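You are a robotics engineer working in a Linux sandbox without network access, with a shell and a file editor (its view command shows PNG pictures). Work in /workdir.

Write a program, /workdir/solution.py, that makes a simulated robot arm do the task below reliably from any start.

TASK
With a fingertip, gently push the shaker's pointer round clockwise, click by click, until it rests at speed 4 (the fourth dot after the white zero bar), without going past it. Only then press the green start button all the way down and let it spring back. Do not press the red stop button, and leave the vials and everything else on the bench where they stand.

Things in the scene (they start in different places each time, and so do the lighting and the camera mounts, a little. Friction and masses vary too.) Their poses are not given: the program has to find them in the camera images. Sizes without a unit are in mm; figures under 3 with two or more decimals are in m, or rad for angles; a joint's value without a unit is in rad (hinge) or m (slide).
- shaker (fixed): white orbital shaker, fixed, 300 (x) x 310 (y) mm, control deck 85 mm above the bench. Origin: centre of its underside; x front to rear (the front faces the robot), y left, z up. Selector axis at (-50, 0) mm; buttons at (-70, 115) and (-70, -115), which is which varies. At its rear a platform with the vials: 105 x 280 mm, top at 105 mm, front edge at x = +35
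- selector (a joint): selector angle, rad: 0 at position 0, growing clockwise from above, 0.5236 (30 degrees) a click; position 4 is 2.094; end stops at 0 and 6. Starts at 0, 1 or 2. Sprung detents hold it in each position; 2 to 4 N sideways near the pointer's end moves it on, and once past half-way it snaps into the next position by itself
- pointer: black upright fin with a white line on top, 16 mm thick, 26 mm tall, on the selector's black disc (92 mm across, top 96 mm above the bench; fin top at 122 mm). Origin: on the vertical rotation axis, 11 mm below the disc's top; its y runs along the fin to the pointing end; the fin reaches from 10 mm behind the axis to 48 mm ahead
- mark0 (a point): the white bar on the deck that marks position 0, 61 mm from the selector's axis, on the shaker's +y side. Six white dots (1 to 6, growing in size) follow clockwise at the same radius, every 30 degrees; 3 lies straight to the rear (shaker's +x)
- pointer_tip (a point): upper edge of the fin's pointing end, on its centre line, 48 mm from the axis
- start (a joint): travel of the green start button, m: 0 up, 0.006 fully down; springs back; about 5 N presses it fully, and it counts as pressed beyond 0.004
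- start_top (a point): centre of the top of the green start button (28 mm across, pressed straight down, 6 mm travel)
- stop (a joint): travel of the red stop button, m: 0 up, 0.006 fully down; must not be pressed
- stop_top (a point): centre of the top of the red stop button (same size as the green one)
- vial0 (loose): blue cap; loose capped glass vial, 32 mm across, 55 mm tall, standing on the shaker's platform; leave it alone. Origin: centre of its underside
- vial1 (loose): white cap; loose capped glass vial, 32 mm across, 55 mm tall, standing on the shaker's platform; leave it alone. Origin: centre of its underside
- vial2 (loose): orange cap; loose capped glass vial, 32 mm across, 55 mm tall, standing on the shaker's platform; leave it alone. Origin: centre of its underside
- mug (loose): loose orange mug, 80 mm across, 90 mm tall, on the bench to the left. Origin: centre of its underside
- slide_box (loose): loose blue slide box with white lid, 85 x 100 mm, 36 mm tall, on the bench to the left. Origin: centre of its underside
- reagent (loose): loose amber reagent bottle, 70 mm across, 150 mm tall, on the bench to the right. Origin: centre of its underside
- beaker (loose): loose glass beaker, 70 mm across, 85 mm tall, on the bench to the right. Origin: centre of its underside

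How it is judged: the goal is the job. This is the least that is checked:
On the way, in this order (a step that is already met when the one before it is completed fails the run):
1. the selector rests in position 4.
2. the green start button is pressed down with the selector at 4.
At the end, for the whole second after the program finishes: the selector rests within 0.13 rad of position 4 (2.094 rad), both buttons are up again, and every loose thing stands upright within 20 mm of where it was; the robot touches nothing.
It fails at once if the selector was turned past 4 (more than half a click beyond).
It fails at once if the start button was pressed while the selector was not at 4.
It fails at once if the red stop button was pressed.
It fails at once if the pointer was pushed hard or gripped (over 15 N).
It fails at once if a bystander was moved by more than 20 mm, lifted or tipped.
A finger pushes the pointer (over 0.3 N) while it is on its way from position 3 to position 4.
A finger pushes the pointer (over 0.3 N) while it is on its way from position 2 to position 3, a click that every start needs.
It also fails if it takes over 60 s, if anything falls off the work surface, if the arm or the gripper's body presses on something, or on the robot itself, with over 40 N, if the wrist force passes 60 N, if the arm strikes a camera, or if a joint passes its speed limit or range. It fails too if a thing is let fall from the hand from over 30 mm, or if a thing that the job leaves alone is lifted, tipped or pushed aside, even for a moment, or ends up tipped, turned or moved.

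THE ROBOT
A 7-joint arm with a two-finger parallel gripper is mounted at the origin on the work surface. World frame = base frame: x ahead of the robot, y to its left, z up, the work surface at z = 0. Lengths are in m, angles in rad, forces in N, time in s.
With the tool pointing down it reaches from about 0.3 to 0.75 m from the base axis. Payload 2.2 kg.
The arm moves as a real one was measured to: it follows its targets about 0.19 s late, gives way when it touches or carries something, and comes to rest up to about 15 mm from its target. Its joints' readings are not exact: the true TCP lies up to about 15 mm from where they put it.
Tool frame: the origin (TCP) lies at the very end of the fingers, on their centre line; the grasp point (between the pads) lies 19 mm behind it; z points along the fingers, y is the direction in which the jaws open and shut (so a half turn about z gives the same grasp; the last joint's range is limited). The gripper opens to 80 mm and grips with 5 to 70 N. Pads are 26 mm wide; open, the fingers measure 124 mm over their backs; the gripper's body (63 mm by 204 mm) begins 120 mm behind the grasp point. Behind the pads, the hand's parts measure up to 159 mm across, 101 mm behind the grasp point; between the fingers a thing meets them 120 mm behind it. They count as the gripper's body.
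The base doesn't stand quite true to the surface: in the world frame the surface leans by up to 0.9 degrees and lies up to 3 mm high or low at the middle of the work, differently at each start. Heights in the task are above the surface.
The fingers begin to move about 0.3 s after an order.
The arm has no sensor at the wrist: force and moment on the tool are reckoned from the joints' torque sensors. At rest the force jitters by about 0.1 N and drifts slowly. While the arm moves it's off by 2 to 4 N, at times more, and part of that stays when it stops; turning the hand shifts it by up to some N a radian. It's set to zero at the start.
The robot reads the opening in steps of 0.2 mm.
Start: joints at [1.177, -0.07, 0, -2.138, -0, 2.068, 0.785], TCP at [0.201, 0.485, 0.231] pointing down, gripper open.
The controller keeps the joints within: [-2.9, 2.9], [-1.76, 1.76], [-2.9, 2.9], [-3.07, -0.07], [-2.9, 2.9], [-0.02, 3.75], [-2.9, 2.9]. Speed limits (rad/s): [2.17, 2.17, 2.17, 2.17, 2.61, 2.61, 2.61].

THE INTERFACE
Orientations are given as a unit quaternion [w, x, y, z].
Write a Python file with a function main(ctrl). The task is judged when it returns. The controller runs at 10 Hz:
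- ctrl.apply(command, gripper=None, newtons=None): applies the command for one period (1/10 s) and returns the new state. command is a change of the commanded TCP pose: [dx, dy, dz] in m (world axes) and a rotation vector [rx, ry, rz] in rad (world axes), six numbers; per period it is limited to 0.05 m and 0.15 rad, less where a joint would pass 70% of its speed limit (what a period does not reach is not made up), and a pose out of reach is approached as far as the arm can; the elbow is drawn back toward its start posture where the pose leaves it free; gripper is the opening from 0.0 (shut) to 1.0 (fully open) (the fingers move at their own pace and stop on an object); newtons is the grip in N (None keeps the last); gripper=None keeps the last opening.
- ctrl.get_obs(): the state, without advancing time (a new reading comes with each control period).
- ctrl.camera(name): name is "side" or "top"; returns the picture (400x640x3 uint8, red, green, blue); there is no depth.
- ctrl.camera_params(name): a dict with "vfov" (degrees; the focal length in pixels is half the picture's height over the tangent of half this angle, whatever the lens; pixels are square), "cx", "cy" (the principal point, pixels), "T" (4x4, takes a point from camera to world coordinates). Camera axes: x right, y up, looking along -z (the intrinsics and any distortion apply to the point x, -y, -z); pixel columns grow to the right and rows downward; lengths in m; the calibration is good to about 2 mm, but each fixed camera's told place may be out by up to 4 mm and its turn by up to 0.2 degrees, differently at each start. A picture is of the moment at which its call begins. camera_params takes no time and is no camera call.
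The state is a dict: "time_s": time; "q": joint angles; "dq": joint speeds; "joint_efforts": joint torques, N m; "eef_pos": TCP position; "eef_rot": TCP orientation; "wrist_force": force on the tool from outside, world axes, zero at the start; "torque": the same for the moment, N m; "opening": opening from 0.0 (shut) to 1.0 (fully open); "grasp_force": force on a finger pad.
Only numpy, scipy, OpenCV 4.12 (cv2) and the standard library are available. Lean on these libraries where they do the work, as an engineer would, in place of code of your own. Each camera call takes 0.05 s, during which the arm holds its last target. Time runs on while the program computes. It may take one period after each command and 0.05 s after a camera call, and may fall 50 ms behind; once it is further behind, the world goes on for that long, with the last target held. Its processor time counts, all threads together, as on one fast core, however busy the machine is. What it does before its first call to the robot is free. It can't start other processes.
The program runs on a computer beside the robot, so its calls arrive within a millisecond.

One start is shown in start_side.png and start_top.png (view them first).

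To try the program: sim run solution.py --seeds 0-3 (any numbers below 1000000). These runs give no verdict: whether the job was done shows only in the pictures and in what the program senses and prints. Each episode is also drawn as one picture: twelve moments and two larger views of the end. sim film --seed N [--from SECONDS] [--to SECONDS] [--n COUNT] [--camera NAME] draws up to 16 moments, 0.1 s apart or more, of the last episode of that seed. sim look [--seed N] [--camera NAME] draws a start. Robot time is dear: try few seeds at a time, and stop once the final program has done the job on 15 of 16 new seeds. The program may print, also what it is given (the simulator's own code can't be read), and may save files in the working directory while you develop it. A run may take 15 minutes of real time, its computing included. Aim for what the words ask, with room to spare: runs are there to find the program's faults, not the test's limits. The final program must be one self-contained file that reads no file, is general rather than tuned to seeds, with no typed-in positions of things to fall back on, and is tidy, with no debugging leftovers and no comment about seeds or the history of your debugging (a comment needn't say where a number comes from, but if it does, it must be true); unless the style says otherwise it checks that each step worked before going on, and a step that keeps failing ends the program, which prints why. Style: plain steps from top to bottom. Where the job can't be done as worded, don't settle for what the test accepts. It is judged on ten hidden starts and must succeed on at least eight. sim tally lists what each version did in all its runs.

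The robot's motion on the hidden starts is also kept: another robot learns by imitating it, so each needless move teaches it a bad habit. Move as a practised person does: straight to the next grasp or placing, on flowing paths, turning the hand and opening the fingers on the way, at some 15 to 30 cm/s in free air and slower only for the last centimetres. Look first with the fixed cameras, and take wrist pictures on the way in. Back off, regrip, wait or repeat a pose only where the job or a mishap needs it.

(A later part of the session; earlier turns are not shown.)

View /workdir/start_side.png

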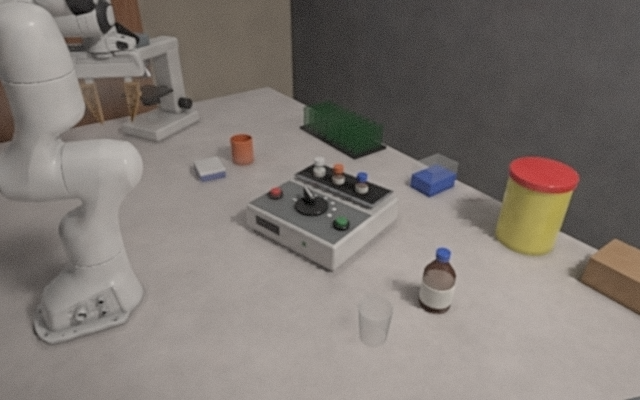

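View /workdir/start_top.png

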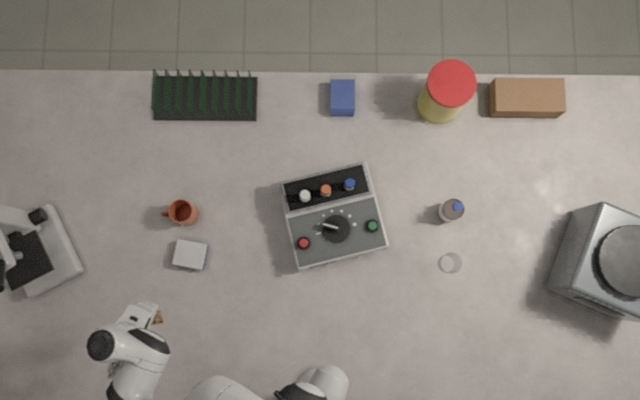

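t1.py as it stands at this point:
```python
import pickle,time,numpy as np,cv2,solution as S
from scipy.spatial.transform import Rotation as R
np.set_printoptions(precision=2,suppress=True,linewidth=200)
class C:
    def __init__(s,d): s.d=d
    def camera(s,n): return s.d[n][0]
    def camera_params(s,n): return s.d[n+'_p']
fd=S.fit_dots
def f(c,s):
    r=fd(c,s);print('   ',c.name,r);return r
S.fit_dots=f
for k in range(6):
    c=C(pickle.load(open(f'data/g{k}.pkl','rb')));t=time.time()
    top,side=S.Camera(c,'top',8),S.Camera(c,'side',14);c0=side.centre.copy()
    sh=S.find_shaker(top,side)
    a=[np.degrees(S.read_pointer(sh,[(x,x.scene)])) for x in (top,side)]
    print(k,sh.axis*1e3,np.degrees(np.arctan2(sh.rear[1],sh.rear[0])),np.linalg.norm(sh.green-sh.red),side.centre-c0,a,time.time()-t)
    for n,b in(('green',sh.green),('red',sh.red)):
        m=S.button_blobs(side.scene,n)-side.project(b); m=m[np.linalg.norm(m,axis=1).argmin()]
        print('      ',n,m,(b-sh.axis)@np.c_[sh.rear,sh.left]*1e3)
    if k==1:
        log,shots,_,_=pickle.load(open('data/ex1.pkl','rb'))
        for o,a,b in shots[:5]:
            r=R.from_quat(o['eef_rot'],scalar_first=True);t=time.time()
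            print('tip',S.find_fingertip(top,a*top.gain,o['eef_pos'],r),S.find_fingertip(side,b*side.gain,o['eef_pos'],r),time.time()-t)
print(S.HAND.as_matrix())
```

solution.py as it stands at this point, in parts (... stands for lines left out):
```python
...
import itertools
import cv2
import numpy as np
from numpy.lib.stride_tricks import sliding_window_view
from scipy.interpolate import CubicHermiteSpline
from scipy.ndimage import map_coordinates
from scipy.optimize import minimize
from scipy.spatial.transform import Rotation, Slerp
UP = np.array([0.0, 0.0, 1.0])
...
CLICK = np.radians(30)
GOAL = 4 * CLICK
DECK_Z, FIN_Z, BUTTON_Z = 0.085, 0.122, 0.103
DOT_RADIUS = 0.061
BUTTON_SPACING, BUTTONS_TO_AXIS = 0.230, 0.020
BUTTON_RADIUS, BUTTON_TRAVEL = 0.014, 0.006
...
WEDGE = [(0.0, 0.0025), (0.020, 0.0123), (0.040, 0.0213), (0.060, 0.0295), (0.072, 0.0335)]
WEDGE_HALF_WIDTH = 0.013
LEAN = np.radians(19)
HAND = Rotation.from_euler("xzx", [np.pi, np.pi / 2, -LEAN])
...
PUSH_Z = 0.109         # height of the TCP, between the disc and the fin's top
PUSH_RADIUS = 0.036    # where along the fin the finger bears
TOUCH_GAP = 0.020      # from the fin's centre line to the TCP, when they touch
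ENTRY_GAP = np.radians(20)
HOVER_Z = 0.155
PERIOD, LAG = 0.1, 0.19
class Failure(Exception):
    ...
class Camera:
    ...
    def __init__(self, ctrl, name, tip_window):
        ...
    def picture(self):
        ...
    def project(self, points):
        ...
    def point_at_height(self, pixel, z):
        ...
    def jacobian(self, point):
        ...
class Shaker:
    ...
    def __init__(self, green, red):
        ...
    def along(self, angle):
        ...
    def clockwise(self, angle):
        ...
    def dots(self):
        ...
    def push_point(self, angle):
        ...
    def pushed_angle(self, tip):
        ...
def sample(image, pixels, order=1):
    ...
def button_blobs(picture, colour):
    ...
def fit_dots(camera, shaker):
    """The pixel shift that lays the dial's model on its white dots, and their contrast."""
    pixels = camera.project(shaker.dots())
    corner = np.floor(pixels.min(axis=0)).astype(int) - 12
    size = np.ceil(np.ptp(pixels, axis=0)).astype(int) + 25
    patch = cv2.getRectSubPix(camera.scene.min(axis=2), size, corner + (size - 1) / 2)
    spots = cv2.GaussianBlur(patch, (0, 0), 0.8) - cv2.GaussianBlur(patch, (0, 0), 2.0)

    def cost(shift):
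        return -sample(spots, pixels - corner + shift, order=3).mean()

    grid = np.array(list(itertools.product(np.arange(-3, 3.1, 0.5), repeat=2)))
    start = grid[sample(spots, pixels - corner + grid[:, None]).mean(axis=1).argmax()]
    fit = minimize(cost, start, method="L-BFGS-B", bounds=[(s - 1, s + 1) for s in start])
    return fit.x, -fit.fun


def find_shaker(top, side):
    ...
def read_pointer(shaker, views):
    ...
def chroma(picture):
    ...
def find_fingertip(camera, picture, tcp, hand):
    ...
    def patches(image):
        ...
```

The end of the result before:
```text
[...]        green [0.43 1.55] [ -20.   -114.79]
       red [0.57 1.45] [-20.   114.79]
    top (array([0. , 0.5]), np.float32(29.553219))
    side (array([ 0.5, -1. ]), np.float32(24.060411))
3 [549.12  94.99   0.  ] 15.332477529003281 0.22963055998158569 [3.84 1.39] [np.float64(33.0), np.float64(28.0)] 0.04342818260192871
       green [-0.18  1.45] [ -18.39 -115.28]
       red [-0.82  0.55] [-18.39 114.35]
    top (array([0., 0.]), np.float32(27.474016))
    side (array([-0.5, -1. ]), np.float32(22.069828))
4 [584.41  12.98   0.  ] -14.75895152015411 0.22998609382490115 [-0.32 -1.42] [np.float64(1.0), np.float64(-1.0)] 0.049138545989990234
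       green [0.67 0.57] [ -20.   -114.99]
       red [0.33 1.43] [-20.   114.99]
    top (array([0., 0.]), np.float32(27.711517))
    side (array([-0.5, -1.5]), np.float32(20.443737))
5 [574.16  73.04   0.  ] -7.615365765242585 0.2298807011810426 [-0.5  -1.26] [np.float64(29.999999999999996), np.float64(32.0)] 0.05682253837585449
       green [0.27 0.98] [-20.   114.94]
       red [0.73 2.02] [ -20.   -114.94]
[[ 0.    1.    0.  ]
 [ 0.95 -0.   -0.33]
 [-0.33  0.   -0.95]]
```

```bash
cd /workdir; sed -i 's|    patch = cv2.getRectSubPix(camera.scene.min(axis=2), size, corner + (size - 1) / 2)|    patch = cv2.getRectSubPix(camera.scene.min(axis=2), size, corner + (size - 1) / 2).astype(float)|' solution.py
cat >> solution.py <<'E'


# ---------------------------------------------------------------- moving

class Arm:
    """Leads the true fingertip along a path, in spite of the arm's sag and inexact readings."""

    def __init__(self, ctrl):
        self.ctrl = ctrl
        self.state = ctrl.get_obs()
        self.target = self.state["eef_pos"].copy()   # where the fingertip is wanted
        self.velocity = np.zeros(3)
        self.sent, self.sent_turn = self.target.copy(), self.hand
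        self.offset = np.zeros(3)                    # the seen fingertip less the read one
        self.trim = np.zeros(3)                      # added to the target to take up the error
        self.trail = [(self.time, *self.target)]
        self.sightings = {}

    @property
    def time(self):
        return self.state["time_s"]

    @property
    def tip(self):
        return self.state["eef_pos"] + self.offset

    @property
    def hand(self):
        return Rotation.from_quat(self.state["eef_rot"], scalar_first=True)

    @property
    def force(self):
        return self.state["wrist_force"]

    def step(self, target, turn=HAND, gain=0.25, yielding=np.zeros(3)):
        """One period toward the target. Along the unit vector `yielding` no error is taken up."""
        trail = np.array(self.trail[-8:])
        due = np.array([np.interp(self.time - LAG, trail[:, 0], column) for column in trail.T[1:]])
        error = due - self.tip
        self.trim += gain * (error - (error @ yielding) * yielding)
        self.trim = np.clip(self.trim, -0.04, 0.04)
        command = target + self.trim
        change = np.r_[command - self.sent, (turn * self.sent_turn.inv()).as_rotvec()]
        self.state = self.ctrl.apply(change, gripper=0.0, newtons=20)
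        self.target, self.sent, self.sent_turn = target, command, turn
        self.trail.append((self.time - PERIOD, *target))

    def clock(self, duration):
        """Yields, for each coming period, the time since the start at which it ends."""
        start, elapsed = self.ctrl.get_obs()["time_s"], 0.0
        while elapsed < duration:
            elapsed = min(self.ctrl.get_obs()["time_s"] + PERIOD - start, duration)
            yield elapsed

    def path(self, *knots):
        """Yields targets on a smooth curve through knots of (seconds taken, place, velocity)."""
        spans, places, velocities = zip((0.0, self.target, self.velocity), *knots)
        curve = CubicHermiteSpline(np.cumsum(spans), places, velocities)
        for t in self.clock(sum(spans)):
            self.velocity = curve(t, 1)
            yield curve(t)

    def sight(self, camera):
        """Look for the fingertip, and update its offset from both cameras' latest sightings."""
        read = self.state["eef_pos"]
        miss = find_fingertip(camera, camera.picture(), read, self.hand)
        if miss is not None:
            self.sightings.setdefault(camera, []).append(miss)
        if len(self.sightings) == 2:
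            rows = np.vstack([c.jacobian(read) for c in self.sightings])
            pixels = np.hstack([np.median(seen[-3:], axis=0) for seen in self.sightings.values()])
            offset = np.linalg.lstsq(rows, pixels, rcond=None)[0]
            self.trim -= offset - self.offset
            self.offset = offset
            self.disagreement = np.linalg.norm(rows @ offset - pixels)


# ---------------------------------------------------------------- the steps

def approach(arm, shaker, cameras, angle):
    """Shut the fingers, lean the hand and come in above the spot behind the pointer."""
    hover = shaker.push_point(angle - ENTRY_GAP) + (HOVER_Z - PUSH_Z) * UP
    way = (hover - arm.target) * [1, 1, 0]
    distance = np.linalg.norm(way)
    way /= distance
    near = hover - 0.06 * way + 0.025 * UP
    travel = (distance - 0.06) / 0.21
    start, turning = arm.time, Slerp([0, 1], Rotation.concatenate([arm.hand, HAND]))
    turns = itertools.cycle(cameras)
    for target in arm.path((travel, near, 0.12 * way - 0.015 * UP), (1.1, hover, -0.025 * UP)):
        share = min((arm.time + PERIOD - start) / (travel - 0.2), 1.0)
        arm.step(target, turning(share * share * (3 - 2 * share)), gain=0.25 * share ** 4)
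        if share == 1:
            arm.sight(next(turns))


def push_pointer(arm, shaker, cameras, angle):
    """Come down behind the pointer and sweep it on until it is seen to click into position 4."""
    entry = angle - ENTRY_GAP
    turns = itertools.cycle(cameras)
    for target in arm.path((1.0, shaker.push_point(entry), np.zeros(3))):
        arm.step(target)
        arm.sight(next(turns))

    limit, rate = GOAL + np.radians(20), 0.0
    lead, before = entry, 0.0
    for t in arm.clock(10.0):
        wanted = np.radians(np.interp(lead, [GOAL - CLICK, GOAL - CLICK / 3], [50, 22]))
        rate = min(wanted, rate + np.radians(20))
        lead, before = min(lead + rate * (t - before), limit), t
        arm.step(shaker.push_point(lead), yielding=shaker.clockwise(lead))
        if True:
            camera = next(turns)
            seen = read_pointer(shaker, [(camera, camera.picture())])
            if seen is not None and seen > GOAL - CLICK / 3:
                return
        if shaker.pushed_angle(arm.tip) > GOAL:
            return


def lift_off(arm, shaker):
    away = arm.target - 0.008 * shaker.clockwise(GOAL) + (0.145 - PUSH_Z) * UP
    for target in arm.path((0.7, away, 0.05 * UP)):
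        arm.step(target)


def press_start(arm, shaker):
    """Press the green button with the wedge's lower corner until it stops, and let it up."""
    corner = HAND.apply([0.7 * WEDGE_HALF_WIDTH, 0, 0])
    touch = shaker.green - corner * [1, 1, 0] + WEDGE_HALF_WIDTH * np.sin(LEAN) * UP
    above = touch + 0.018 * UP
    way = (above - arm.target) * [1, 1, 0]
    crest = arm.target + 0.6 * way + 0.008 * UP
    for target in arm.path((0.7, crest, way / 0.8), (0.9, above, -0.025 * UP)):
        arm.step(target)
    free = arm.force
    for _ in arm.clock(4.0):
        arm.step(arm.target - 0.002 * UP, yielding=UP)
        if (arm.force - free)[2] > 10:
            break
    arm.velocity = np.zeros(3)
    for target in arm.path((0.9, touch + 0.05 * UP, np.zeros(3))):
        arm.step(target, yielding=UP)


def main(ctrl):
    top, side = cameras = Camera(ctrl, "top", 8), Camera(ctrl, "side", 14)
    shaker = find_shaker(top, side)
    angle = read_pointer(shaker, [(c, c.scene) for c in cameras])
    angle = CLICK * round(angle / CLICK)
    arm = Arm(ctrl)
    approach(arm, shaker, cameras, angle)
    push_pointer(arm, shaker, cameras, angle)
    lift_off(arm, shaker)
    angle = read_pointer(shaker, [(c, c.picture()) for c in cameras])
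    if angle is None or abs(angle - GOAL) > 0.13:
        raise Failure(f"pointer at {angle}")
    press_start(arm, shaker)
E
cat > devtail.py <<'E'


# ---- development logging
import pickle, os, traceback, time as _time
_L=[];_P=[];_G={}
_main=main;_step=Arm.step;_fs=find_shaker;_ft=find_fingertip;_rp=read_pointer;_pic=Camera.picture
def _s(self,*a,**k):
    _step(self,*a,**k);_G['arm']=self
    import sys
    _L.append(dict(o=self.state,target=self.target.copy(),trim=self.trim.copy(),offset=self.offset.copy(),ph=sys._getframe(1).f_code.co_name,ev=[]))
Arm.step=_s
def find_shaker(t,s):
    _G['sh']=_fs(t,s);_G['cams']={c.name:{k:v for k,v in c.__dict__.items() if k!='ctrl'} for c in (t,s)};return _G['sh']
def find_fingertip(c,p,tcp,h,*a):
    r=_ft(c,p,tcp,h,*a);_L[-1]['ev'].append((c.name,'tip',None if r is None else np.round(r,2)));return r
def read_pointer(sh,v):
    r=_rp(sh,v);e=([c.name for c,_ in v],'ptr',None if r is None else round(np.degrees(r)))
    _L[-1]['ev'].append(e) if _L else _G.__setitem__('a0',e);return r
def _p(self):
    im=self.ctrl.camera(self.name);_P.append((len(_L)-1,self.name,im));return im*self.gain
Camera.picture=_p
def main(ctrl):
    try:_main(ctrl)
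    except Exception: print(traceback.format_exc())
    sh=_G['sh'];name='data/r_%d_%d.pkl'%(sh.axis[0]*1e3//4,sh.axis[1]*1e3//4)
    end={n:ctrl.camera(n) for n in('top','side')}
    pickle.dump(dict(L=_L,P=_P,sh=sh.__dict__,cams=_G['cams'],end=end),open(name,'wb'))
    print(name,_G.get('a0'),'yaw',round(np.degrees(np.arctan2(sh.rear[1],sh.rear[0]))),'green',np.round(sh.green,3),'offset',np.round(_G['arm'].offset*1e3,1))
E
cat > show.py <<'E'
import pickle,sys,numpy as np,solution as S
np.set_printoptions(precision=1,suppress=True,linewidth=220,floatmode='fixed',sign=' ')
def load(f):
    d=pickle.load(open(f,'rb'));sh=S.Shaker.__new__(S.Shaker);sh.__dict__=d['sh'];cams={}
    for n,v in d['cams'].items(): cams[n]=S.Camera.__new__(S.Camera);cams[n].__dict__=v
    return d,sh,cams
def pol(sh,p):
    a=(p-sh.axis);return np.array([np.degrees(sh.pushed_angle(p)),np.hypot(a[0],a[1])*1e3,p[2]*1e3])
if __name__=='__main__':
  for f in sys.argv[1:]:
    d,sh,cams=load(f)
    for l in d['L'][18:]:
        o=l['o'];tip=o['eef_pos']+l['offset']
        g=(lambda p:(p-sh.green)*1e3) if l['ph'].startswith('press') else (lambda p:pol(sh,p))
        print('%.2f'%o['time_s'],l['ph'][:5],g(l['target']),g(tip),'trim',(l['trim']+l['offset'])*1e3,'off',l['offset']*1e3,'F',o['wrist_force'],*[f'{e[0]} {e[2]}' for e in l['ev']])
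E
cat solution.py devtail.py > dev.py; python3 t1.py | grep -v green | grep -v red; sim run dev.py --seeds 0; python3 show.py data/r_*.pkl
```

```text
    top (array([ 0.1, -0. ]), np.float64(28.732918661605215))
    side (array([-0.27, -1.28]), np.float64(24.036336110402573))
0 [539.05 -33.12   0.  ] -14.2235546835005 0.229704472593749 [-1.96 -0.66] [np.float64(59.99999999999999), np.float64(62.0)] 0.055267333984375
    top (array([0.22, 0.01]), np.float64(30.290499818268046))
    side (array([-0.48, -1.29]), np.float64(25.937062506712053))
1 [567.36 -35.96   0.  ] -16.695813188233398 0.2298342248437024 [-0.9   0.38] [np.float64(29.999999999999996), np.float64(31.0)] 0.050040483474731445
tip None [-1.56  1.03] 0.011264562606811523
tip None [-0.74  0.34] 0.009544610977172852
tip [-0.67  0.56] [-0.18  0.92] 0.009415149688720703
tip [-1.28  1.15] [-1.46  0.9 ] 0.009145736694335938
tip None [-1.04  0.09] 0.008970022201538086
    top (array([ 0.3 , -0.07]), np.float64(26.67993270932783))
    side (array([-0.65, -1.61]), np.float64(24.082579900580367))
2 [516.28 -65.17   0.  ] 2.79954516423076 0.22958112815358797 [-0.92  0.86] [np.float64(59.00000000000001), np.float64(62.0)] 0.0413661003112793
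    top (array([0.03, 0.34]), np.float64(29.80080892846646))
    side (array([ 0.34, -0.89]), np.float64(24.099232383894766))
3 [549.65  94.89   0.  ] 15.332477529003281 0.22963055998158569 [3.69 1.5 ] [np.float64(32.0), np.float64(29.000000000000004)] 0.04694938659667969
    top (array([-0.03, -0.08]), np.float64(27.536348833972923))
    side (array([-0.37, -0.98]), np.float64(22.241007897955875))
4 [584.67  13.1    0.  ] -14.75895152015411 0.22998609382490115 [-0.18 -1.4 ] [np.float64(0.0), np.float64(-2.0)] 0.04241204261779785
    top (array([0.01, 0.12]), np.float64(27.845461632435136))
    side (array([-0.13, -1.28]), np.float64(21.354699097614223))
5 [573.75  73.03   0.  ] -7.615365765242585 0.2298807011810426 [-0.14 -1.04] [np.float64(31.0), np.float64(29.999999999999996)] 0.049608469009399414
[[ 0.    1.    0.  ]
 [ 0.95 -0.   -0.33]
 [-0.33  0.   -0.95]]
seed 0: ran (15.35 s, 0.05 s of it while the program computed)
  peaks (forces smoothed over 0.04 s; joint_speed as a share of its limit): {'wrist_N': 13.7, 'joint_speed': 0.24}
  printed:
    data/r_141_-9.pkl (['top', 'side'], 'ptr', 31) yaw -17 green [ 0.515 -0.14   0.103] offset [-4.6  1.4 -4.6]
seed 0 drawn, picture: /workdir/pics/film_8_0.png
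1 run
2.00 appro [-19.1 232.8 194.3] [-20.5 276.3 200.0] trim [  4.5 -10.1   0.1] off [ 0.0  0.0  0.0] F [-2.2  2.3 -2.8]
2.10 appro [-18.3 207.3 191.8] [-21.0 247.5 197.0] trim [  6.2 -11.8  -0.4] off [ 0.0  0.0  0.0] F [-3.5  1.3 -2.8]
2.20 appro [-17.5 183.2 189.4] [-21.1 219.8 193.6] trim [  8.7 -13.3  -0.8] off [ 0.0  0.0  0.0] F [-3.2  2.2 -2.0]
2.30 appro [-16.4 160.9 187.2] [-20.8 193.1 190.6] trim [ 11.7 -14.6  -1.2] off [ 0.0  0.0  0.0] F [-4.3  2.5 -1.6]
2.40 appro [-15.2 140.6 185.0] [-20.0 167.7 187.9] trim [ 15.2 -15.6  -1.5] off [ 0.0  0.0  0.0] F [-3.4  1.2 -3.2]
2.50 appro [-13.8 122.6 183.1] [-18.6 143.9 185.3] trim [ 18.5 -16.2  -1.8] off [ 0.0  0.0  0.0] F [-2.5  0.4 -3.3] top [-0.9  1.7]
2.65 appro [-11.3 100.6 180.5] [-15.5 112.9 181.9] trim [ 21.0 -16.3  -1.9] off [ 0.0  0.0  0.0] F [-1.5  0.2 -2.1] side [-1.5  0.6]
2.80 appro [ -8.6  84.0 178.1] [-13.0  93.2 177.4] trim [ 23.1 -16.1  -1.4] off [-4.3  2.5 -1.7] F [-2.9  0.4 -2.3] top [-1.2  1.6]
2.95 appro [ -5.4  70.5 175.2] [ -6.7  71.6 176.5] trim [ 24.0 -15.6  -0.8] off [-4.1  2.9 -1.9] F [-1.7  1.0 -1.0] side [-1.7  0.6]
3.10 appro [ -1.7  59.9 172.0] [   1.4   54.0  175.7] trim [ 23.2 -14.1  -0.7] off [-4.2  2.9 -1.8] F [-0.8  1.2 -2.3] top [-1.1  1.2]
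3.25 appro [   2.1   52.0  168.4] [  10.1   42.8  173.1] trim [ 21.1 -11.5  -1.2] off [-4.1  3.0 -1.9] F [-1.7  0.1 -1.1] side [-1.7  0.7]
3.40 appro [   5.6   46.5  164.7] [  17.4   36.7  169.2] trim [18.4 -8.4 -1.8] off [-4.2  3.0 -1.9] F [-3.1  0.3 -0.9] top [-1.1  2.0]
3.55 appro [   8.3   43.0  160.9] [  21.8   34.4  164.8] trim [15.6 -5.2 -2.4] off [-4.2  3.1 -1.9] F [-3.9  1.2 -0.7] side [-1.7  0.5]
3.70 appro [   9.8   41.4  157.1] [  23.3   34.4  160.8] trim [13.1 -2.5 -2.8] off [-4.2  3.1 -1.8] F [-3.5  0.4 -1.2] top [-0.9  2.4]
3.85 appro [  10.0   41.2  155.0] [  22.6   35.3  157.3] trim [11.0 -0.3 -3.2] off [-4.9  2.7 -1.5] F [-3.3 -0.7 -0.9] side [-1.7  0.6]
4.00 push_ [  10.0   41.2  151.7] [  22.2   37.4  154.2] trim [ 9.0  1.4 -3.5] off [-5.0  2.8 -1.6] F [-3.6 -0.2 -0.8] top [-0.8  2.3]
4.15 push_ [  10.0   41.2  144.3] [  20.5   38.8  152.2] trim [ 7.2  2.6 -3.8] off [-5.8  2.0 -1.1] F [-3.0  0.2 -0.6] side [-1.7  0.7]
4.30 push_ [  10.0   41.2  135.2] [  19.5   41.0  147.0] trim [ 5.4  3.3 -4.6] off [-5.8  2.1 -1.1] F [-1.7  0.1 -1.2] top [-0.7  2.3]
4.45 push_ [  10.0   41.2  125.8] [  17.2   42.0  137.9] trim [ 3.7  3.5 -6.3] off [-6.0  1.8 -0.9] F [-2.3 -0.1 -2.0] side [-1.6  1.2]
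4.60 push_ [  10.0   41.2  117.4] [  14.7   42.8  126.2] trim [ 2.4  3.3 -7.8] off [-6.0  1.8 -1.2] F [-2.4 -0.2 -0.6] top [-0.4  1.6]
4.75 push_ [  10.0   41.2  111.3] [  12.1   42.9  115.3] trim [ 1.6  3.0 -8.8] off [-6.1  1.5 -1.0] F [-2.7 -0.3 -1.0] side [-1.7  1.7]
4.90 push_ [  10.0   41.2  109.0] [  10.7   43.3  104.8] trim [ 1.2  2.5 -8.5] off [-6.0  1.6 -2.7] F [-2.8 -0.0 -1.5] top [-0.4  1.6]
5.05 push_ [  10.0   41.2  109.0] [  11.2   43.1  100.7] trim [ 0.8  2.0 -7.0] off [-4.9  1.4 -2.8] F [-2.8  0.1 -1.6] side [-1.3  1.9]
5.20 push_ [  12.0   41.2  109.0] [ 11.4  43.0  98.6] trim [ 0.6  1.6 -4.5] off [-4.6  1.4 -4.6] F [-3.0 -0.2 -1.2] ['top'] 30
5.35 push_ [  18.0   41.2  109.0] [ 11.3  42.9  98.4] trim [ 0.3  1.2 -1.9] off [-4.6  1.4 -4.6] F [-2.9  0.1 -1.2] ['side'] 31
5.50 push_ [  25.5   41.2  109.0] [ 13.3  42.7  99.5] trim [ 0.4  1.3  0.7] off [-4.6  1.4 -4.6] F [-3.5 -0.3 -2.4] ['top'] 30
5.65 push_ [  33.0   41.2  109.0] [  19.4   42.8  102.9] trim [ 0.9  1.7  3.1] off [-4.6  1.4 -4.6] F [-4.3 -0.2 -3.1] ['side'] 31
5.80 push_ [  40.5   41.2  109.0] [  27.1   43.4  107.4] trim [ 1.6  2.2  4.6] off [-4.6  1.4 -4.6] F [-3.6  0.2 -3.2] ['top'] 30
5.95 push_ [  48.0   41.2  109.0] [  34.2   43.8  111.3] trim [ 2.3  2.5  5.0] off [-4.6  1.4 -4.6] F [-2.7 -0.1 -3.1] ['side'] 31
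6.10 push_ [  55.5   41.2  109.0] [  38.9   43.6  112.3] trim [ 3.1  2.8  4.4] off [-4.6  1.4 -4.6] F [-5.2  3.1 -2.8] ['top'] 31
6.25 push_ [  63.0   41.2  109.0] [  41.9   43.4  112.1] trim [ 4.3  3.0  3.6] off [-4.6  1.4 -4.6] F [-5.4  2.2 -2.2] ['side'] 36
6.40 push_ [  70.5   41.2  109.0] [  50.0   42.7  111.9] trim [ 6.2  3.1  2.8] off [-4.6  1.4 -4.6] F [-3.7  2.1 -2.0] ['top'] 43
6.55 push_ [  78.0   41.2  109.0] [  62.0   42.8  111.5] trim [ 8.2  2.9  2.1] off [-4.6  1.4 -4.6] F [-3.2  1.1 -1.9] ['side'] 58
6.70 push_ [  85.5   41.2  109.0] [  72.0   44.4  110.6] trim [ 9.4  2.6  1.5] off [-4.6  1.4 -4.6] F [-4.2  4.0 -1.3] ['top'] 64
6.85 push_ [  93.0   41.2  109.0] [  77.2   46.2  109.6] trim [ 10.0   2.4   1.1] off [-4.6  1.4 -4.6] F [-4.6  3.9 -2.1] ['side'] 70
7.00 push_ [  99.9   41.2  109.0] [  84.9   46.8  109.1] trim [ 10.5   2.1   0.9] off [-4.6  1.4 -4.6] F [-4.2  3.2 -2.2] ['top'] 75
7.15 push_ [ 105.3   41.2  109.0] [  94.5   47.1  109.0] trim [ 10.9   1.9   0.9] off [-4.6  1.4 -4.6] F [-3.6  2.1 -1.4] ['side'] 88
7.30 push_ [ 109.6   41.2  109.0] [ 101.8   47.5  109.0] trim [ 10.8   2.0   0.9] off [-4.6  1.4 -4.6] F [-2.3  3.9 -2.4] ['top'] 91
7.45 push_ [ 113.0   41.2  109.0] [ 101.8   47.6  108.9] trim [ 10.3   2.4   0.9] off [-4.6  1.4 -4.6] F [-2.3  3.6 -2.2] ['side'] None
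7.60 push_ [ 116.3   41.2  109.0] [ 102.0   47.5  108.8] trim [ 10.2   2.5   0.9] off [-4.6  1.4 -4.6] F [-2.0  4.3 -1.7] ['top'] 91
7.75 push_ [ 119.6   41.2  109.0] [ 103.4   47.4  108.7] trim [ 10.4   2.3   1.0] off [-4.6  1.4 -4.6] F [-1.4  4.7 -2.0] ['side'] 93
7.90 push_ [ 122.9   41.2  109.0] [ 106.6   47.4  108.6] trim [ 10.8   1.8   1.1] off [-4.6  1.4 -4.6] F [-1.1  4.4 -2.1] ['top'] 96
8.05 push_ [ 126.2   41.2  109.0] [ 111.2   47.5  108.6] trim [ 11.2   1.2   1.2] off [-4.6  1.4 -4.6] F [-0.7  3.7 -2.2] ['side'] None
8.20 push_ [ 129.5   41.2  109.0] [ 116.5   48.1  108.6] trim [ 11.5   0.9   1.3] off [-4.6  1.4 -4.6] F [-0.9  2.5 -1.9] ['top'] 106
8.35 push_ [ 132.8   41.2  109.0] [ 121.4   49.0  108.6] trim [ 11.5   0.8   1.4] off [-4.6  1.4 -4.6] F [-1.9  1.1 -0.9] ['side'] None
8.50 lift_ [ 132.2   41.3  110.4] [ 124.9   49.8  108.6] trim [ 9.0 -0.1  1.5] off [-4.6  1.4 -4.6] F [-1.7  1.4 -1.1]
8.60 lift_ [ 130.7   41.7  114.1] [ 125.9   50.1  108.5] trim [ 6.4 -0.5  1.7] off [-4.6  1.4 -4.6] F [-1.8  1.3 -1.2]
8.70 lift_ [ 128.7   42.2  119.5] [ 125.9   50.1  108.6] trim [ 3.9 -0.6  2.3] off [-4.6  1.4 -4.6] F [-2.0  1.3 -1.4]
8.80 lift_ [ 126.5   42.8  125.9] [ 124.6   50.3  110.1] trim [ 1.6 -0.5  3.8] off [-4.6  1.4 -4.6] F [-1.9  0.5 -2.5]
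8.90 lift_ [ 124.6   43.4  132.8] [ 122.4   50.8  114.5] trim [-0.5 -0.4  6.3] off [-4.6  1.4 -4.6] F [-2.2  0.1 -3.2]
9.00 lift_ [ 123.3   43.9  139.3] [ 120.8   49.9  121.5] trim [-2.7 -0.4  9.3] off [-4.6  1.4 -4.6] F [-2.7 -0.9 -2.5]
9.10 lift_ [ 122.7   44.1  145.0] [ 119.7   48.2  130.8] trim [-4.4 -0.6 12.3] off [-4.6  1.4 -4.6] F [-3.1 -1.0 -3.6]
9.20 lift_ [ 122.7   44.1  145.0] [ 119.1   46.3  140.8] trim [-5.7 -0.9 14.6] off [-4.6  1.4 -4.6] F [-2.3 -0.7 -2.1] ['top', 'side'] 120
9.40 press [ 91.8  86.5  46.1] [ 94.6  90.7  51.3] trim [-6.4 -1.4 15.6] off [-4.6  1.4 -4.6] F [-1.8  0.3 -2.3]
9.50 press [ 87.1  81.7  48.7] [ 93.7  89.8  53.5] trim [-6.9 -2.2 13.9] off [-4.6  1.4 -4.6] F [-1.5  0.6 -3.2]
9.60 press [ 80.0  74.3  50.0] [ 92.5  86.9  55.1] trim [-7.5 -3.2 12.1] off [-4.6  1.4 -4.6] F [-1.4  0.8 -2.1]
9.70 press [ 70.9  64.9  50.5] [ 88.2  80.8  55.6] trim [-9.0 -4.6 10.5] off [-4.6  1.4 -4.6] F [-0.9  0.0 -1.9]
9.80 press [ 60.4  54.0  50.5] [ 79.7  71.3  55.2] trim [-11.3  -6.5   9.2] off [-4.6  1.4 -4.6] F [-0.6  0.3 -1.3]
9.90 press [ 49.1  42.3  50.2] [ 68.7  59.3  54.6] trim [-13.8  -8.4   8.0] off [-4.6  1.4 -4.6] F [-1.3  0.6 -0.2]
10.00 press [ 37.4  30.1  50.0] [ 56.6  45.5  53.6] trim [-16.1 -10.0   7.0] off [-4.6  1.4 -4.6] F [-2.1 -0.3 -1.6]
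10.10 press [ 26.9  19.2  49.3] [ 43.2  30.5  52.6] trim [-18.3 -11.1   6.1] off [-4.6  1.4 -4.6] F [-0.8  2.1 -0.2]
10.20 press [ 18.5  10.6  47.4] [ 29.2  16.1  51.5] trim [-20.0 -11.5   5.4] off [-4.6  1.4 -4.6] F [-1.4  0.5 -2.4]
10.30 press [ 12.1   4.0  44.5] [ 16.0   4.1  50.1] trim [-20.8 -10.9   4.8] off [-4.6  1.4 -4.6] F [-0.6 -0.3 -1.4]
10.40 press [ 7.4 -1.0 40.9] [ 4.8 -4.2 47.9] trim [-20.3  -9.4   4.1] off [-4.6  1.4 -4.6] F [-1.5  0.7 -1.1]
10.50 press [ 4.1 -4.4 36.9] [-3.6 -9.0 44.8] trim [-18.6  -7.5   3.1] off [-4.6  1.4 -4.6] F [-1.7  1.3 -1.4]
10.60 press [ 1.9 -6.6 32.8] [ -9.0 -11.3  40.7] trim [-15.9  -5.6   2.1] off [-4.6  1.4 -4.6] F [-1.7  0.7 -0.6]
10.70 press [ 0.7 -7.9 28.8] [-11.9 -12.0  36.0] trim [-12.7  -3.9   1.0] off [-4.6  1.4 -4.6] F [-1.2  0.4 -0.1]
10.80 press [ 0.1 -8.5 25.2] [-13.3 -11.3  32.4] trim [-9.3 -2.6  0.1] off [-4.6  1.4 -4.6] F [-2.1  0.1  0.2]
10.90 press [ 0.0 -8.6 22.2] [-13.0 -10.0  29.5] trim [-5.8 -1.8 -0.9] off [-4.6  1.4 -4.6] F [-2.5  0.3  0.5]
11.00 press [ 0.0 -8.6 22.2] [-11.4  -8.6  26.2] trim [-2.6 -1.4 -2.1] off [-4.6  1.4 -4.6] F [-2.3  0.4 -0.8]
11.10 press [ 0.0 -8.6 20.2] [-10.3  -7.3  22.3] trim [ 0.3 -1.4 -2.1] off [-4.6  1.4 -4.6] F [-2.9 -0.4 -1.3]
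11.20 press [ 0.0 -8.6 18.2] [-9.2 -6.5 19.1] trim [ 2.9 -1.7 -2.1] off [-4.6  1.4 -4.6] F [-3.6 -0.1 -1.8]
11.30 press [ 0.0 -8.6 16.2] [-7.3 -6.5 16.9] trim [ 5.2 -2.2 -2.1] off [-4.6  1.4 -4.6] F [-4.6 -0.2 -1.8]
11.40 press [ 0.0 -8.6 14.2] [-5.0 -6.9 15.3] trim [ 7.0 -2.8 -2.1] off [-4.6  1.4 -4.6] F [-4.6  0.1 -1.8]
11.50 press [ 0.0 -8.6 12.2] [-2.7 -7.6 13.5] trim [ 8.3 -3.2 -2.1] off [-4.6  1.4 -4.6] F [-4.4  0.3 -2.3]
11.60 press [ 0.0 -8.6 10.2] [-0.9 -8.2 11.6] trim [ 9.0 -3.4 -2.1] off [-4.6  1.4 -4.6] F [-4.1  0.7 -1.6]
11.70 press [ 0.0 -8.6  8.2] [ 0.5 -8.7  9.4] trim [ 9.2 -3.5 -2.1] off [-4.6  1.4 -4.6] F [-3.5  0.5 -1.4]
11.80 press [ 0.0 -8.6  6.2] [ 1.2 -8.9  7.3] trim [ 9.1 -3.5 -2.1] off [-4.6  1.4 -4.6] F [-3.2  0.8 -0.1]
11.90 press [ 0.0 -8.6  4.2] [ 1.3 -8.9  5.9] trim [ 8.7 -3.5 -2.1] off [-4.6  1.4 -4.6] F [-2.9  0.5  0.3]
12.00 press [ 0.0 -8.6  2.2] [ 1.4 -8.9  5.3] trim [ 8.4 -3.4 -2.1] off [-4.6  1.4 -4.6] F [-3.0  0.7  0.7]
12.10 press [ 0.0 -8.6  0.2] [ 1.4 -8.9  4.7] trim [ 8.1 -3.3 -2.1] off [-4.6  1.4 -4.6] F [-3.2  0.7  1.1]
12.20 press [ 0.0 -8.6 -1.8] [ 1.6 -9.0  3.8] trim [ 7.7 -3.2 -2.1] off [-4.6  1.4 -4.6] F [-3.3  1.0  1.5]
12.30 press [ 0.0 -8.6 -3.8] [ 1.6 -9.0  2.7] trim [ 7.3 -3.1 -2.1] off [-4.6  1.4 -4.6] F [-4.0  1.5  2.0]
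12.40 press [ 0.0 -8.6 -5.8] [ 1.7 -9.0  1.5] trim [ 6.9 -3.0 -2.1] off [-4.6  1.4 -4.6] F [-4.6  1.7  3.0]
12.50 press [ 0.0 -8.6 -7.8] [ 1.7 -9.0  0.5] trim [ 6.5 -2.9 -2.1] off [-4.6  1.4 -4.6] F [-4.0  1.9  3.7]
12.60 press [ 0.0 -8.6 -9.8] [ 1.8 -9.0  0.0] trim [ 6.1 -2.8 -2.1] off [-4.6  1.4 -4.6] F [-4.9  2.4  6.1]
12.70 press [  0.0  -8.6 -11.8] [ 1.8 -9.0  0.0] trim [ 5.6 -2.7 -2.1] off [-4.6  1.4 -4.6] F [-5.1  2.5  6.1]
12.80 press [  0.0  -8.6 -13.8] [ 1.8 -9.0 -0.1] trim [ 5.2 -2.6 -2.1] off [-4.6  1.4 -4.6] F [-5.0  3.0  7.3]
12.90 press [  0.0  -8.6 -15.8] [ 1.8 -9.0 -0.3] trim [ 4.7 -2.5 -2.1] off [-4.6  1.4 -4.6] F [-5.4  2.9  8.7]
13.00 press [  0.0  -8.6 -17.8] [ 1.8 -9.0 -0.5] trim [ 4.3 -2.5 -2.1] off [-4.6  1.4 -4.6] F [-5.7  3.0 10.4]
13.10 press [  0.0  -8.6 -15.3] [ 1.8 -8.9 -0.7] trim [ 3.8 -2.4 -2.1] off [-4.6  1.4 -4.6] F [-6.0  3.3 11.7]
13.20 press [ 0.0 -8.6 -8.7] [ 1.9 -8.9 -0.7] trim [ 3.3 -2.3 -2.1] off [-4.6  1.4 -4.6] F [-6.3  3.0 11.8]
13.30 press [ 0.0 -8.6  0.9] [ 2.0 -8.9 -0.3] trim [ 2.9 -2.2 -2.1] off [-4.6  1.4 -4.6] F [-6.2  2.2  8.4]
13.40 press [ 0.0 -8.6 12.3] [ 2.4 -9.2  0.6] trim [ 2.4 -2.1 -2.1] off [-4.6  1.4 -4.6] F [-4.7  1.7  2.9]
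13.50 press [ 0.0 -8.6 24.2] [ 3.2 -9.5  2.9] trim [ 1.8 -2.0 -2.1] off [-4.6  1.4 -4.6] F [-4.8  1.6  0.7]
13.60 press [ 0.0 -8.6 35.6] [  4.3 -10.1   8.2] trim [ 1.0 -1.8 -2.1] off [-4.6  1.4 -4.6] F [-2.5  0.2 -2.8]
13.70 press [ 0.0 -8.6 45.1] [  4.9 -10.8  16.0] trim [-0.1 -1.4 -2.1] off [-4.6  1.4 -4.6] F [-2.3 -0.6 -3.8]
13.80 press [ 0.0 -8.6 51.8] [  5.0 -11.4  25.6] trim [-1.3 -0.8 -2.1] off [-4.6  1.4 -4.6] F [-1.1  0.0 -3.2]
13.90 press [ 0.0 -8.6 54.2] [  4.6 -11.7  35.4] trim [-2.6 -0.2 -2.1] off [-4.6  1.4 -4.6] F [-2.8  1.5 -2.1]
```

View /workdir/pics/film_8_0.png

```bash
cd /workdir; cat > crops.py <<'E'
import sys,cv2,numpy as np,solution as S
from show import load
from scipy.spatial.transform import Rotation as R
d,sh,cams=load(sys.argv[1]);t0,t1=float(sys.argv[2]),float(sys.argv[3]);T=[]
for i,n,im in d['P']:
    l=d['L'][i];o=l['o']
    if not t0<=o['time_s']<=t1 or (len(sys.argv)>4 and n!=sys.argv[4]): continue
    c=cams[n];tip=o['eef_pos']+l['offset'];u,v=c.project(tip);k=6
    M=np.array([[k,0,160-k*u],[0,k,170-k*v]]);w=cv2.warpAffine(im,M,(320,300),flags=cv2.INTER_CUBIC)
    P=np.array([(x,s*t,-b) for b,t in S.WEDGE for x in(-.013,.013) for s in(-1,1)])
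    q=c.project(tip+R.from_quat(o['eef_rot'],scalar_first=True).apply(P))@M[:,:2].T+M[:,2]
    cv2.polylines(w,[cv2.convexHull(q.round().astype(np.int32))],True,(0,255,255),1)
    cv2.putText(w,'%.2f'%o['time_s'],(3,14),0,.5,(255,255,0));T.append(w)
T=T[:30]
while len(T)%6:T.append(T[0]*0)
cv2.imwrite('pics/c.png',np.vstack([np.hstack(T[i:i+6]) for i in range(0,len(T),6)])[:,:,::-1])
E
python3 crops.py data/r_141_-9.pkl 4.1 9.3
```

View /workdir/pics/c.png

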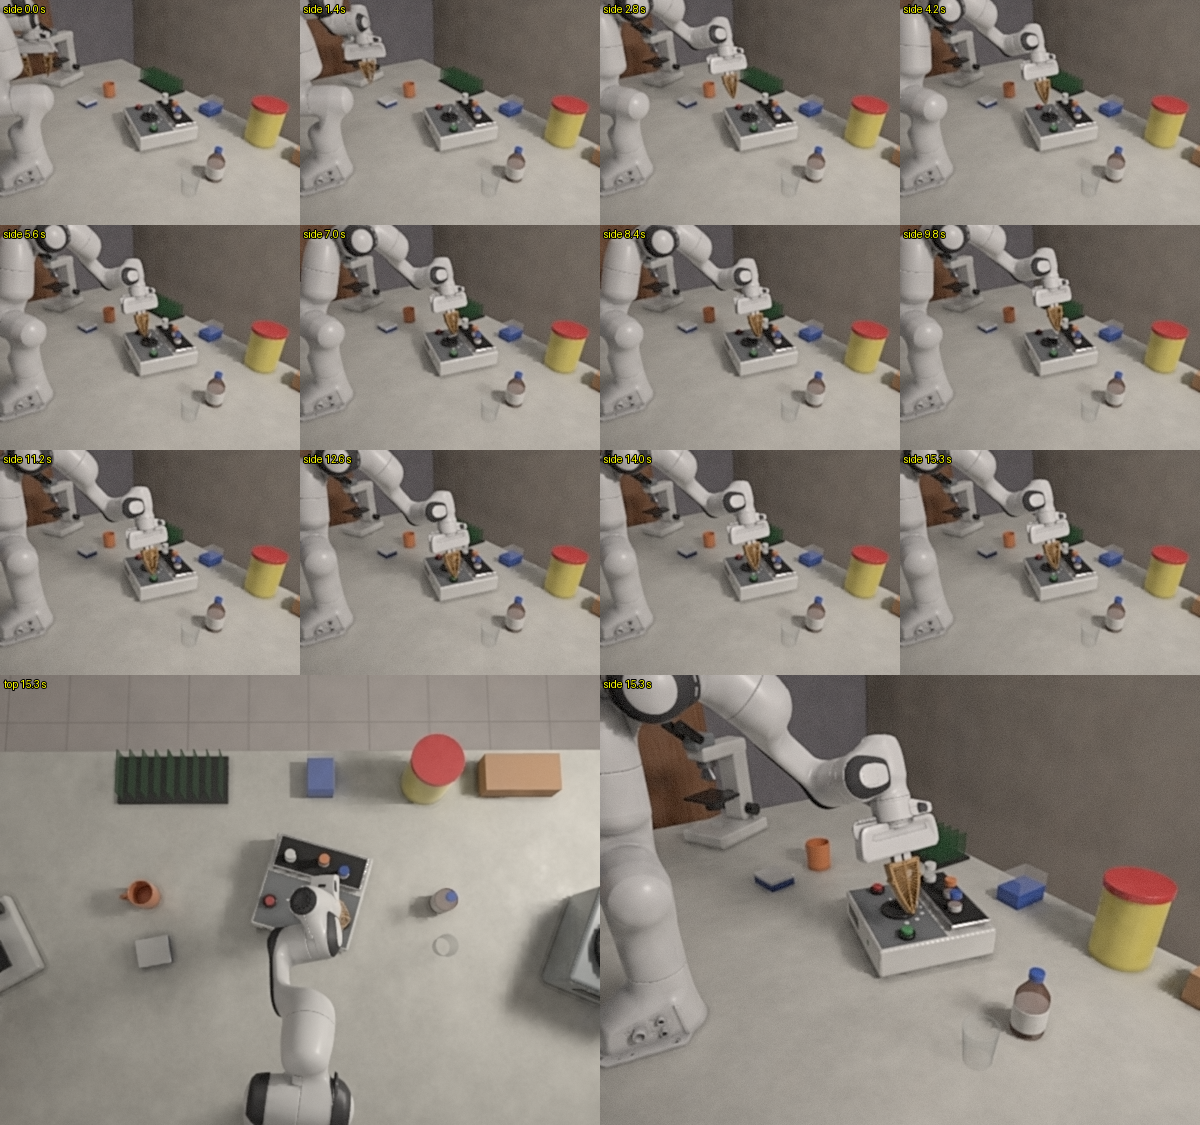

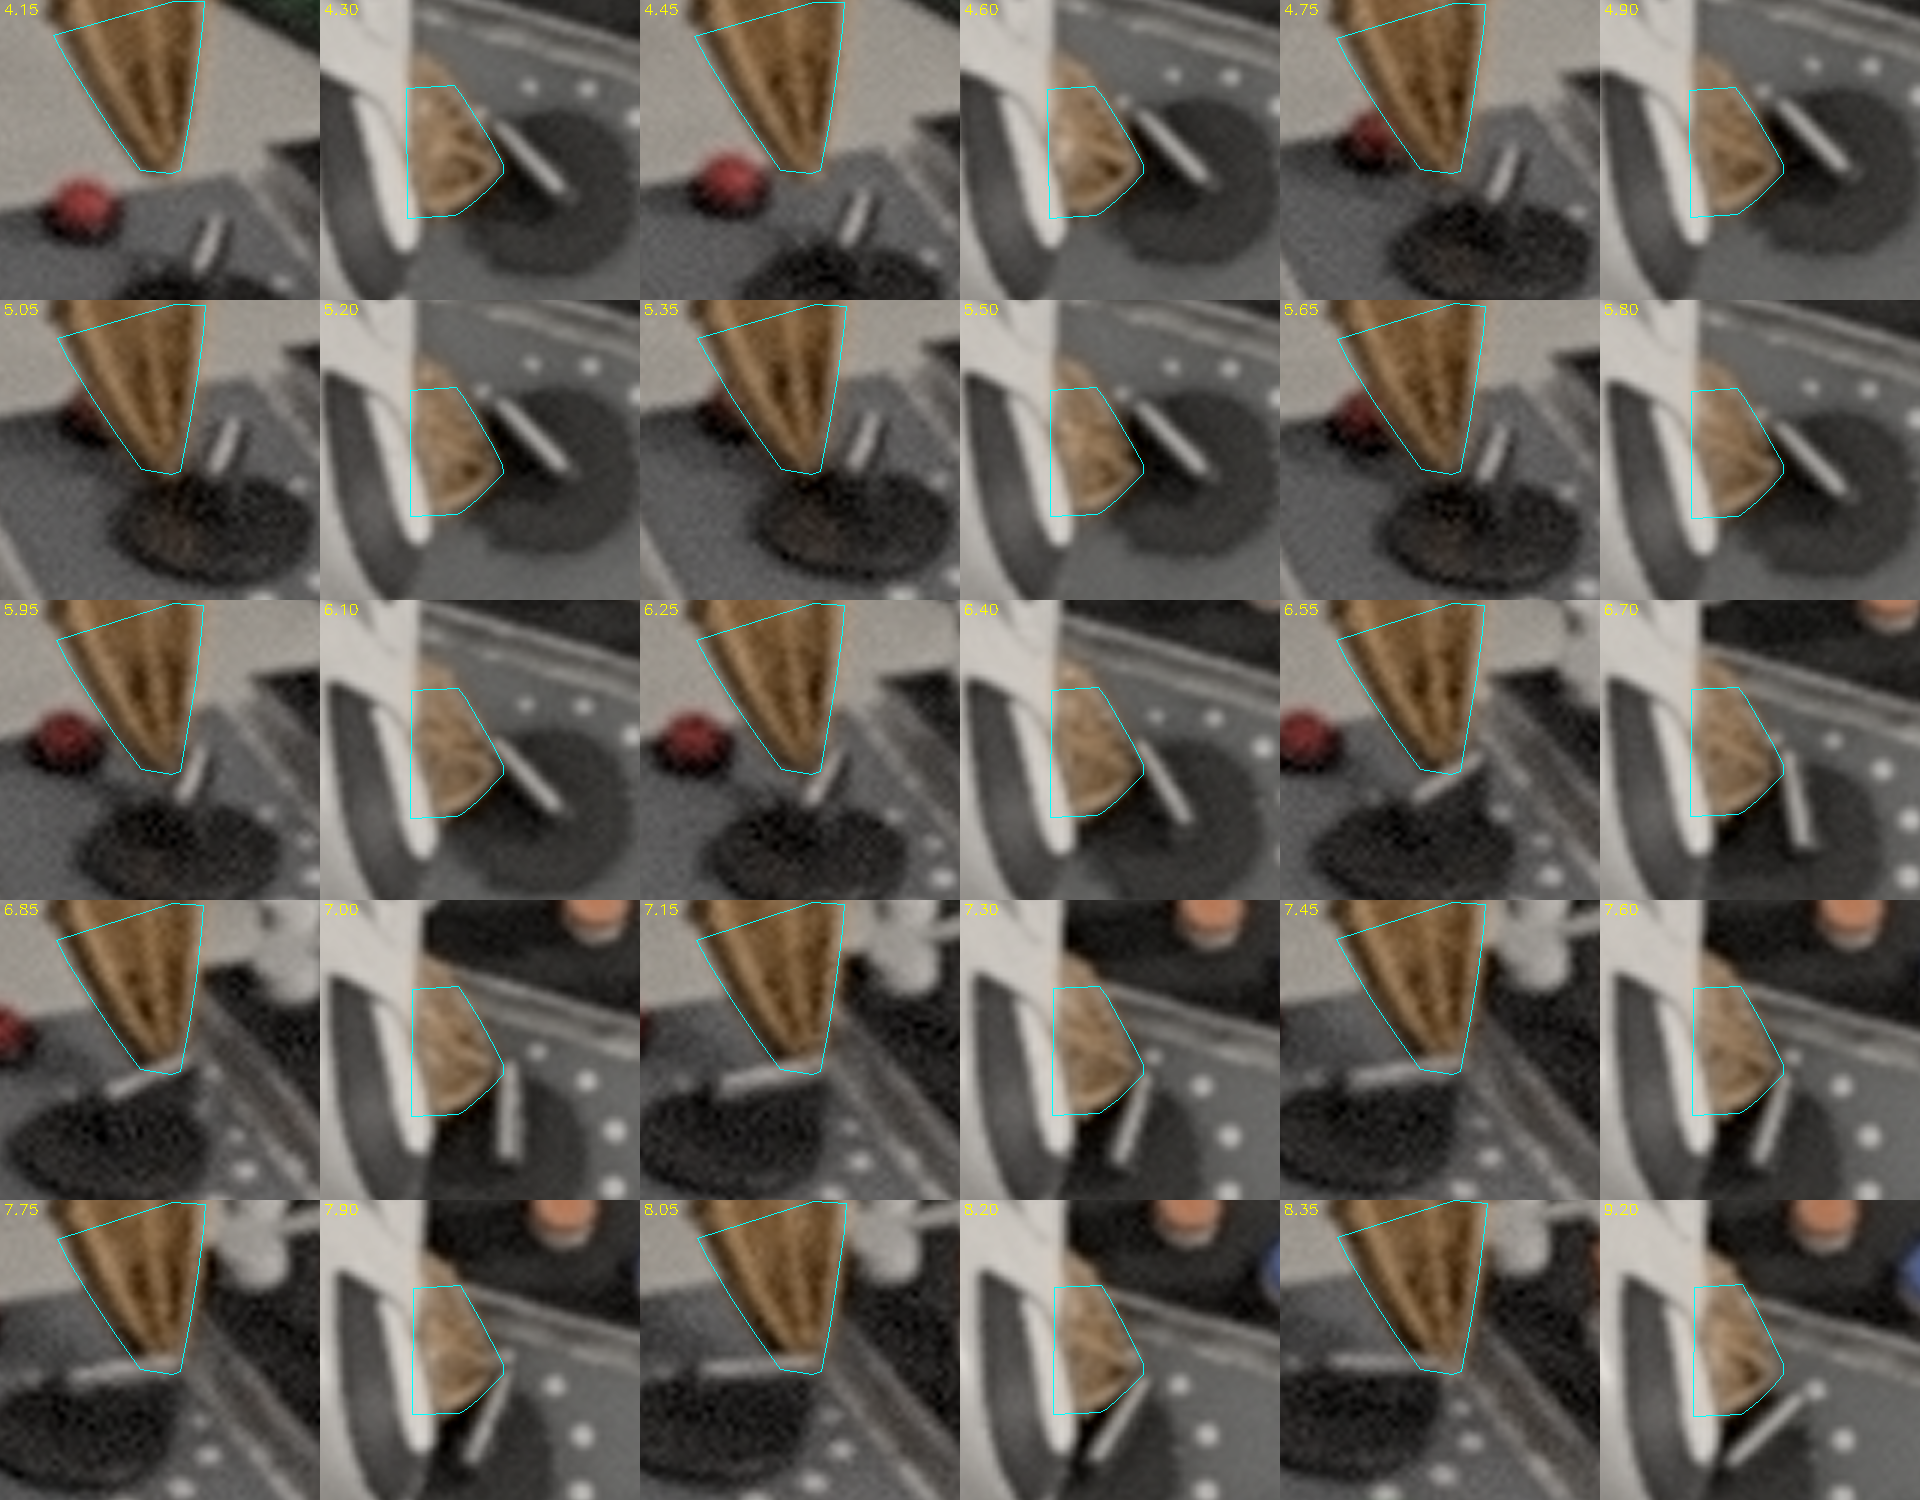

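```bash
cd /workdir; cat > ident.py <<'E'
import pickle,numpy as np,solution as S
from scipy.spatial.transform import Rotation as R
from scipy.optimize import least_squares
np.set_printoptions(precision=3,suppress=True,linewidth=200)
DH=[(0,.333,0),(0,0,-1),(0,.316,1),(.0825,0,1),(-.0825,.384,-1),(0,0,1),(.088,0,1)]
def fk(q,tcp=None):
    T=np.eye(4);Z=[];O=[]
    for (a,d,al),t in zip(DH,q):
        al*=np.pi/2;c,s=np.cos(al),np.sin(al);ct,st=np.cos(t),np.sin(t)
        T=T@np.array([[ct,-st,0,a],[st*c,ct*c,-s,-d*s],[st*s,ct*s,c,d*c],[0,0,0,1]]);Z.append(T[:3,2]);O.append(T[:3,3])
    Z=np.array(Z);O=np.array(O)
    if tcp is None:return T
    return np.vstack([np.cross(Z,tcp-O).T,Z.T])
if __name__=='__main__':
    log,shots,_,_=pickle.load(open('data/ex1.pkl','rb'))
    for i in(0,40,100):
        o=log[i][2];T=fk(o['q']);print(T[:3,:3].T@(o['eef_pos']-T[:3,3]))
    t=np.array([l[2]['time_s'] for l in log]);P=np.array([l[0] for l in log]);Q=R.from_quat([l[1] for l in log])
    X=np.array([l[2]['eef_pos'] for l in log]);XR=R.from_quat([l[2]['eef_rot'] for l in log],scalar_first=True)
    q=np.array([l[2]['q'] for l in log]);dq=np.array([l[2]['dq'] for l in log]);J=np.array([fk(a,x) for a,x in zip(q,X)])
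    from scipy.spatial.transform import Slerp
    sl=Slerp(t-.1,Q)
    def play(w):
        s=np.zeros_like(q)
        for i in range(1,len(q)): s[i]=s[i-1]+(np.sign(q[i]-q[i-1])-s[i-1])*(1-np.exp(-np.abs(q[i]-q[i-1])/w))
        return s
    def res(p):
        tt=np.clip(t-p[0],t[0]-.1,t[-1]-.1)
        e=np.c_[np.array([np.interp(tt,t-.1,c) for c in P.T]).T-X,(sl(tt)*XR.inv()).as_rotvec()]
        m=np.einsum('nij,nj->ni',J,play(abs(p[8]))*p[1:8]+dq*p[9:16])
        return ((e-m)*[1,1,1,.2,.2,.2]).ravel()
    f=least_squares(lambda p:res(np.r_[p,np.zeros(7)]),np.r_[.25,np.zeros(7),.001]);print(f.x,1e3*f.fun.reshape(-1,6).std(0))
    f=least_squares(res,np.r_[f.x,np.zeros(7)]);print(f.x,1e3*f.fun.reshape(-1,6).std(0))
    f=least_squares(lambda p:res(np.r_[p,np.zeros(7),1,np.zeros(7)]),[.25]);print(f.x,1e3*f.fun.reshape(-1,6).std(0))
E
python3 ident.py
cat > t2.py <<'E'
import sys,cv2,numpy as np,solution as S
from show import load
from scipy.spatial.transform import Rotation as R
d,sh,cams=load(sys.argv[1]);sc={n:c.scene for n,c in cams.items()}
for nm in('top','side'):
  for i,n,im in d['P']:
    if n!=nm:continue
    o=d['L'][i]['o'];c=cams[n];out=[]
    for g in(1,1.5,2.2):
        f=lambda x:(128*(x/128)**g).astype(np.float32)
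        c.scene=f(sc[n]);out.append(S.find_fingertip(c,f(im*c.gain),o['eef_pos'],R.from_quat(o['eef_rot'],scalar_first=True)))
    print(n,'%.2f'%o['time_s'],*out)
E
python3 t2.py data/r_141_-9.pkl
```

```text
[-0.    -0.     0.312]
[-0.    -0.     0.312]
[-0.    -0.     0.312]
[ 0.274 -0.002  0.012 -0.     0.016  0.011  0.017  0.024  0.004] [3.381 2.565 2.686 3.881 3.437 5.567]
[0.257 0.    0.004 0.001 0.011 0.01  0.019 0.027 0.002 0.004 0.097 0.012 0.06  0.042 0.022 0.008] [2.481 2.836 2.596 3.811 3.14  5.442]
[0.287] [5.146 2.77  1.953 5.017 4.847 7.443]
top 2.50 [-0.9  1.7] [-0.8  1.7] [-0.5  1.7]
top 2.80 [-1.2  1.6] [-1.1  1.7] [-1.1  1.8]
top 3.10 [-1.1  1.2] [-1.3  1.4] [-1.6  1.5]
top 3.40 [-1.1  2.0] [-1.5  1.6] [-2.2  1.9]
top 3.70 [-0.9  2.4] [-1.2  1.6] [-1.3  1.2]
top 4.00 [-0.8  2.3] [-1.4  1.7] [-1.9  1.7]
top 4.30 [-0.7  2.3] [-1.3  1.9] [-1.9  1.9]
top 4.60 [-0.4  1.6] [-1.0  1.5] [-1.3  1.3]
top 4.90 [-0.4  1.6] [-1.0  1.7] [-1.4  1.8]
top 5.20 [-0.4  1.8] [-0.9  1.8] [-1.5  1.9]
top 5.50 [-0.3  1.4] [-1.0  1.5] [-1.5  1.6]
top 5.80 [-0.2  1.7] [-0.9  1.4] [-1.4  1.5]
top 6.10 [-0.4  2.1] [-0.8  1.4] [-1.1  1.0]
top 6.40 [-0.6  2.1] [-1.1  1.5] [-1.5  1.4]
top 6.70 [-0.6  2.0] [-1.0  1.3] [-1.4  1.2]
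top 7.00 [-0.7  2.1] [-1.1  1.5] [-1.4  1.3]
top 7.30 [-0.7  1.7] [-1.0  1.3] [-1.3  1.2]
top 7.60 [-0.6  1.7] [-0.9  1.2] [-1.3  1.1]
top 7.90 [-0.6  1.7] [-0.9  1.2] [-1.2  1.0]
top 8.20 [-0.8  1.4] [-1.0  1.1] [-1.2  0.9]
top 9.20 [-0.7  1.1] [-1.0  0.7] [-1.2  0.6]
side 2.65 [-1.5  0.6] [-1.2  1.4] [-0.8  2.5]
side 2.95 [-1.7  0.6] [-1.4  1.1] [-0.9  2.0]
side 3.25 [-1.7  0.7] [-1.3  1.4] [-0.7  2.4]
side 3.55 [-1.7  0.5] [-1.3  1.0] [-0.7  1.6]
side 3.85 [-1.7  0.6] [-1.3  1.1] [-0.7  1.8]
side 4.15 [-1.7  0.7] [-1.3  1.2] [-0.7  1.8]
side 4.45 [-1.6  1.2] [-1.2  1.5] [-0.6  1.8]
side 4.75 [-1.7  1.7] [-1.2  2.4] [-0.4  3.3]
side 5.05 [-1.3  1.8] [-0.9  1.6] [-0.5  1.5]
side 5.35 [-1.2  2.0] [-0.9  1.7] [-0.5  1.7]
side 5.65 [-1.4  1.9] [-0.7  2.2] [-0.1  2.4]
side 5.95 [-1.3  1.2] [-0.8  1.6] [-0.2  2.0]
side 6.25 [-1.4  1.0] [-1.1  1.2] [-0.7  1.5]
side 6.55 [-1.6  0.4] [-1.1  0.5] [-0.6  0.7]
side 6.85 [-1.5 -0.4] [-1.1 -0.3] [-0.7 -0.2]
side 7.15 [-1.5 -0.2] [-1.1 -0.1] [-0.7  0.0]
side 7.45 [-1.3 -0.5] [-1.0 -0.4] [-0.7 -0.2]
side 7.75 [-1.4 -0.6] [-1.0 -0.4] [-0.7 -0.1]
side 8.05 [-1.4 -0.4] [-1.0 -0.3] [-0.7 -0.2]
side 8.35 [-1.4  0.3] [-0.9  0.4] [-0.7  0.6]
side 9.20 [-1.1  0.0] [-1.1  0.1] [-1.1  0.2]
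```

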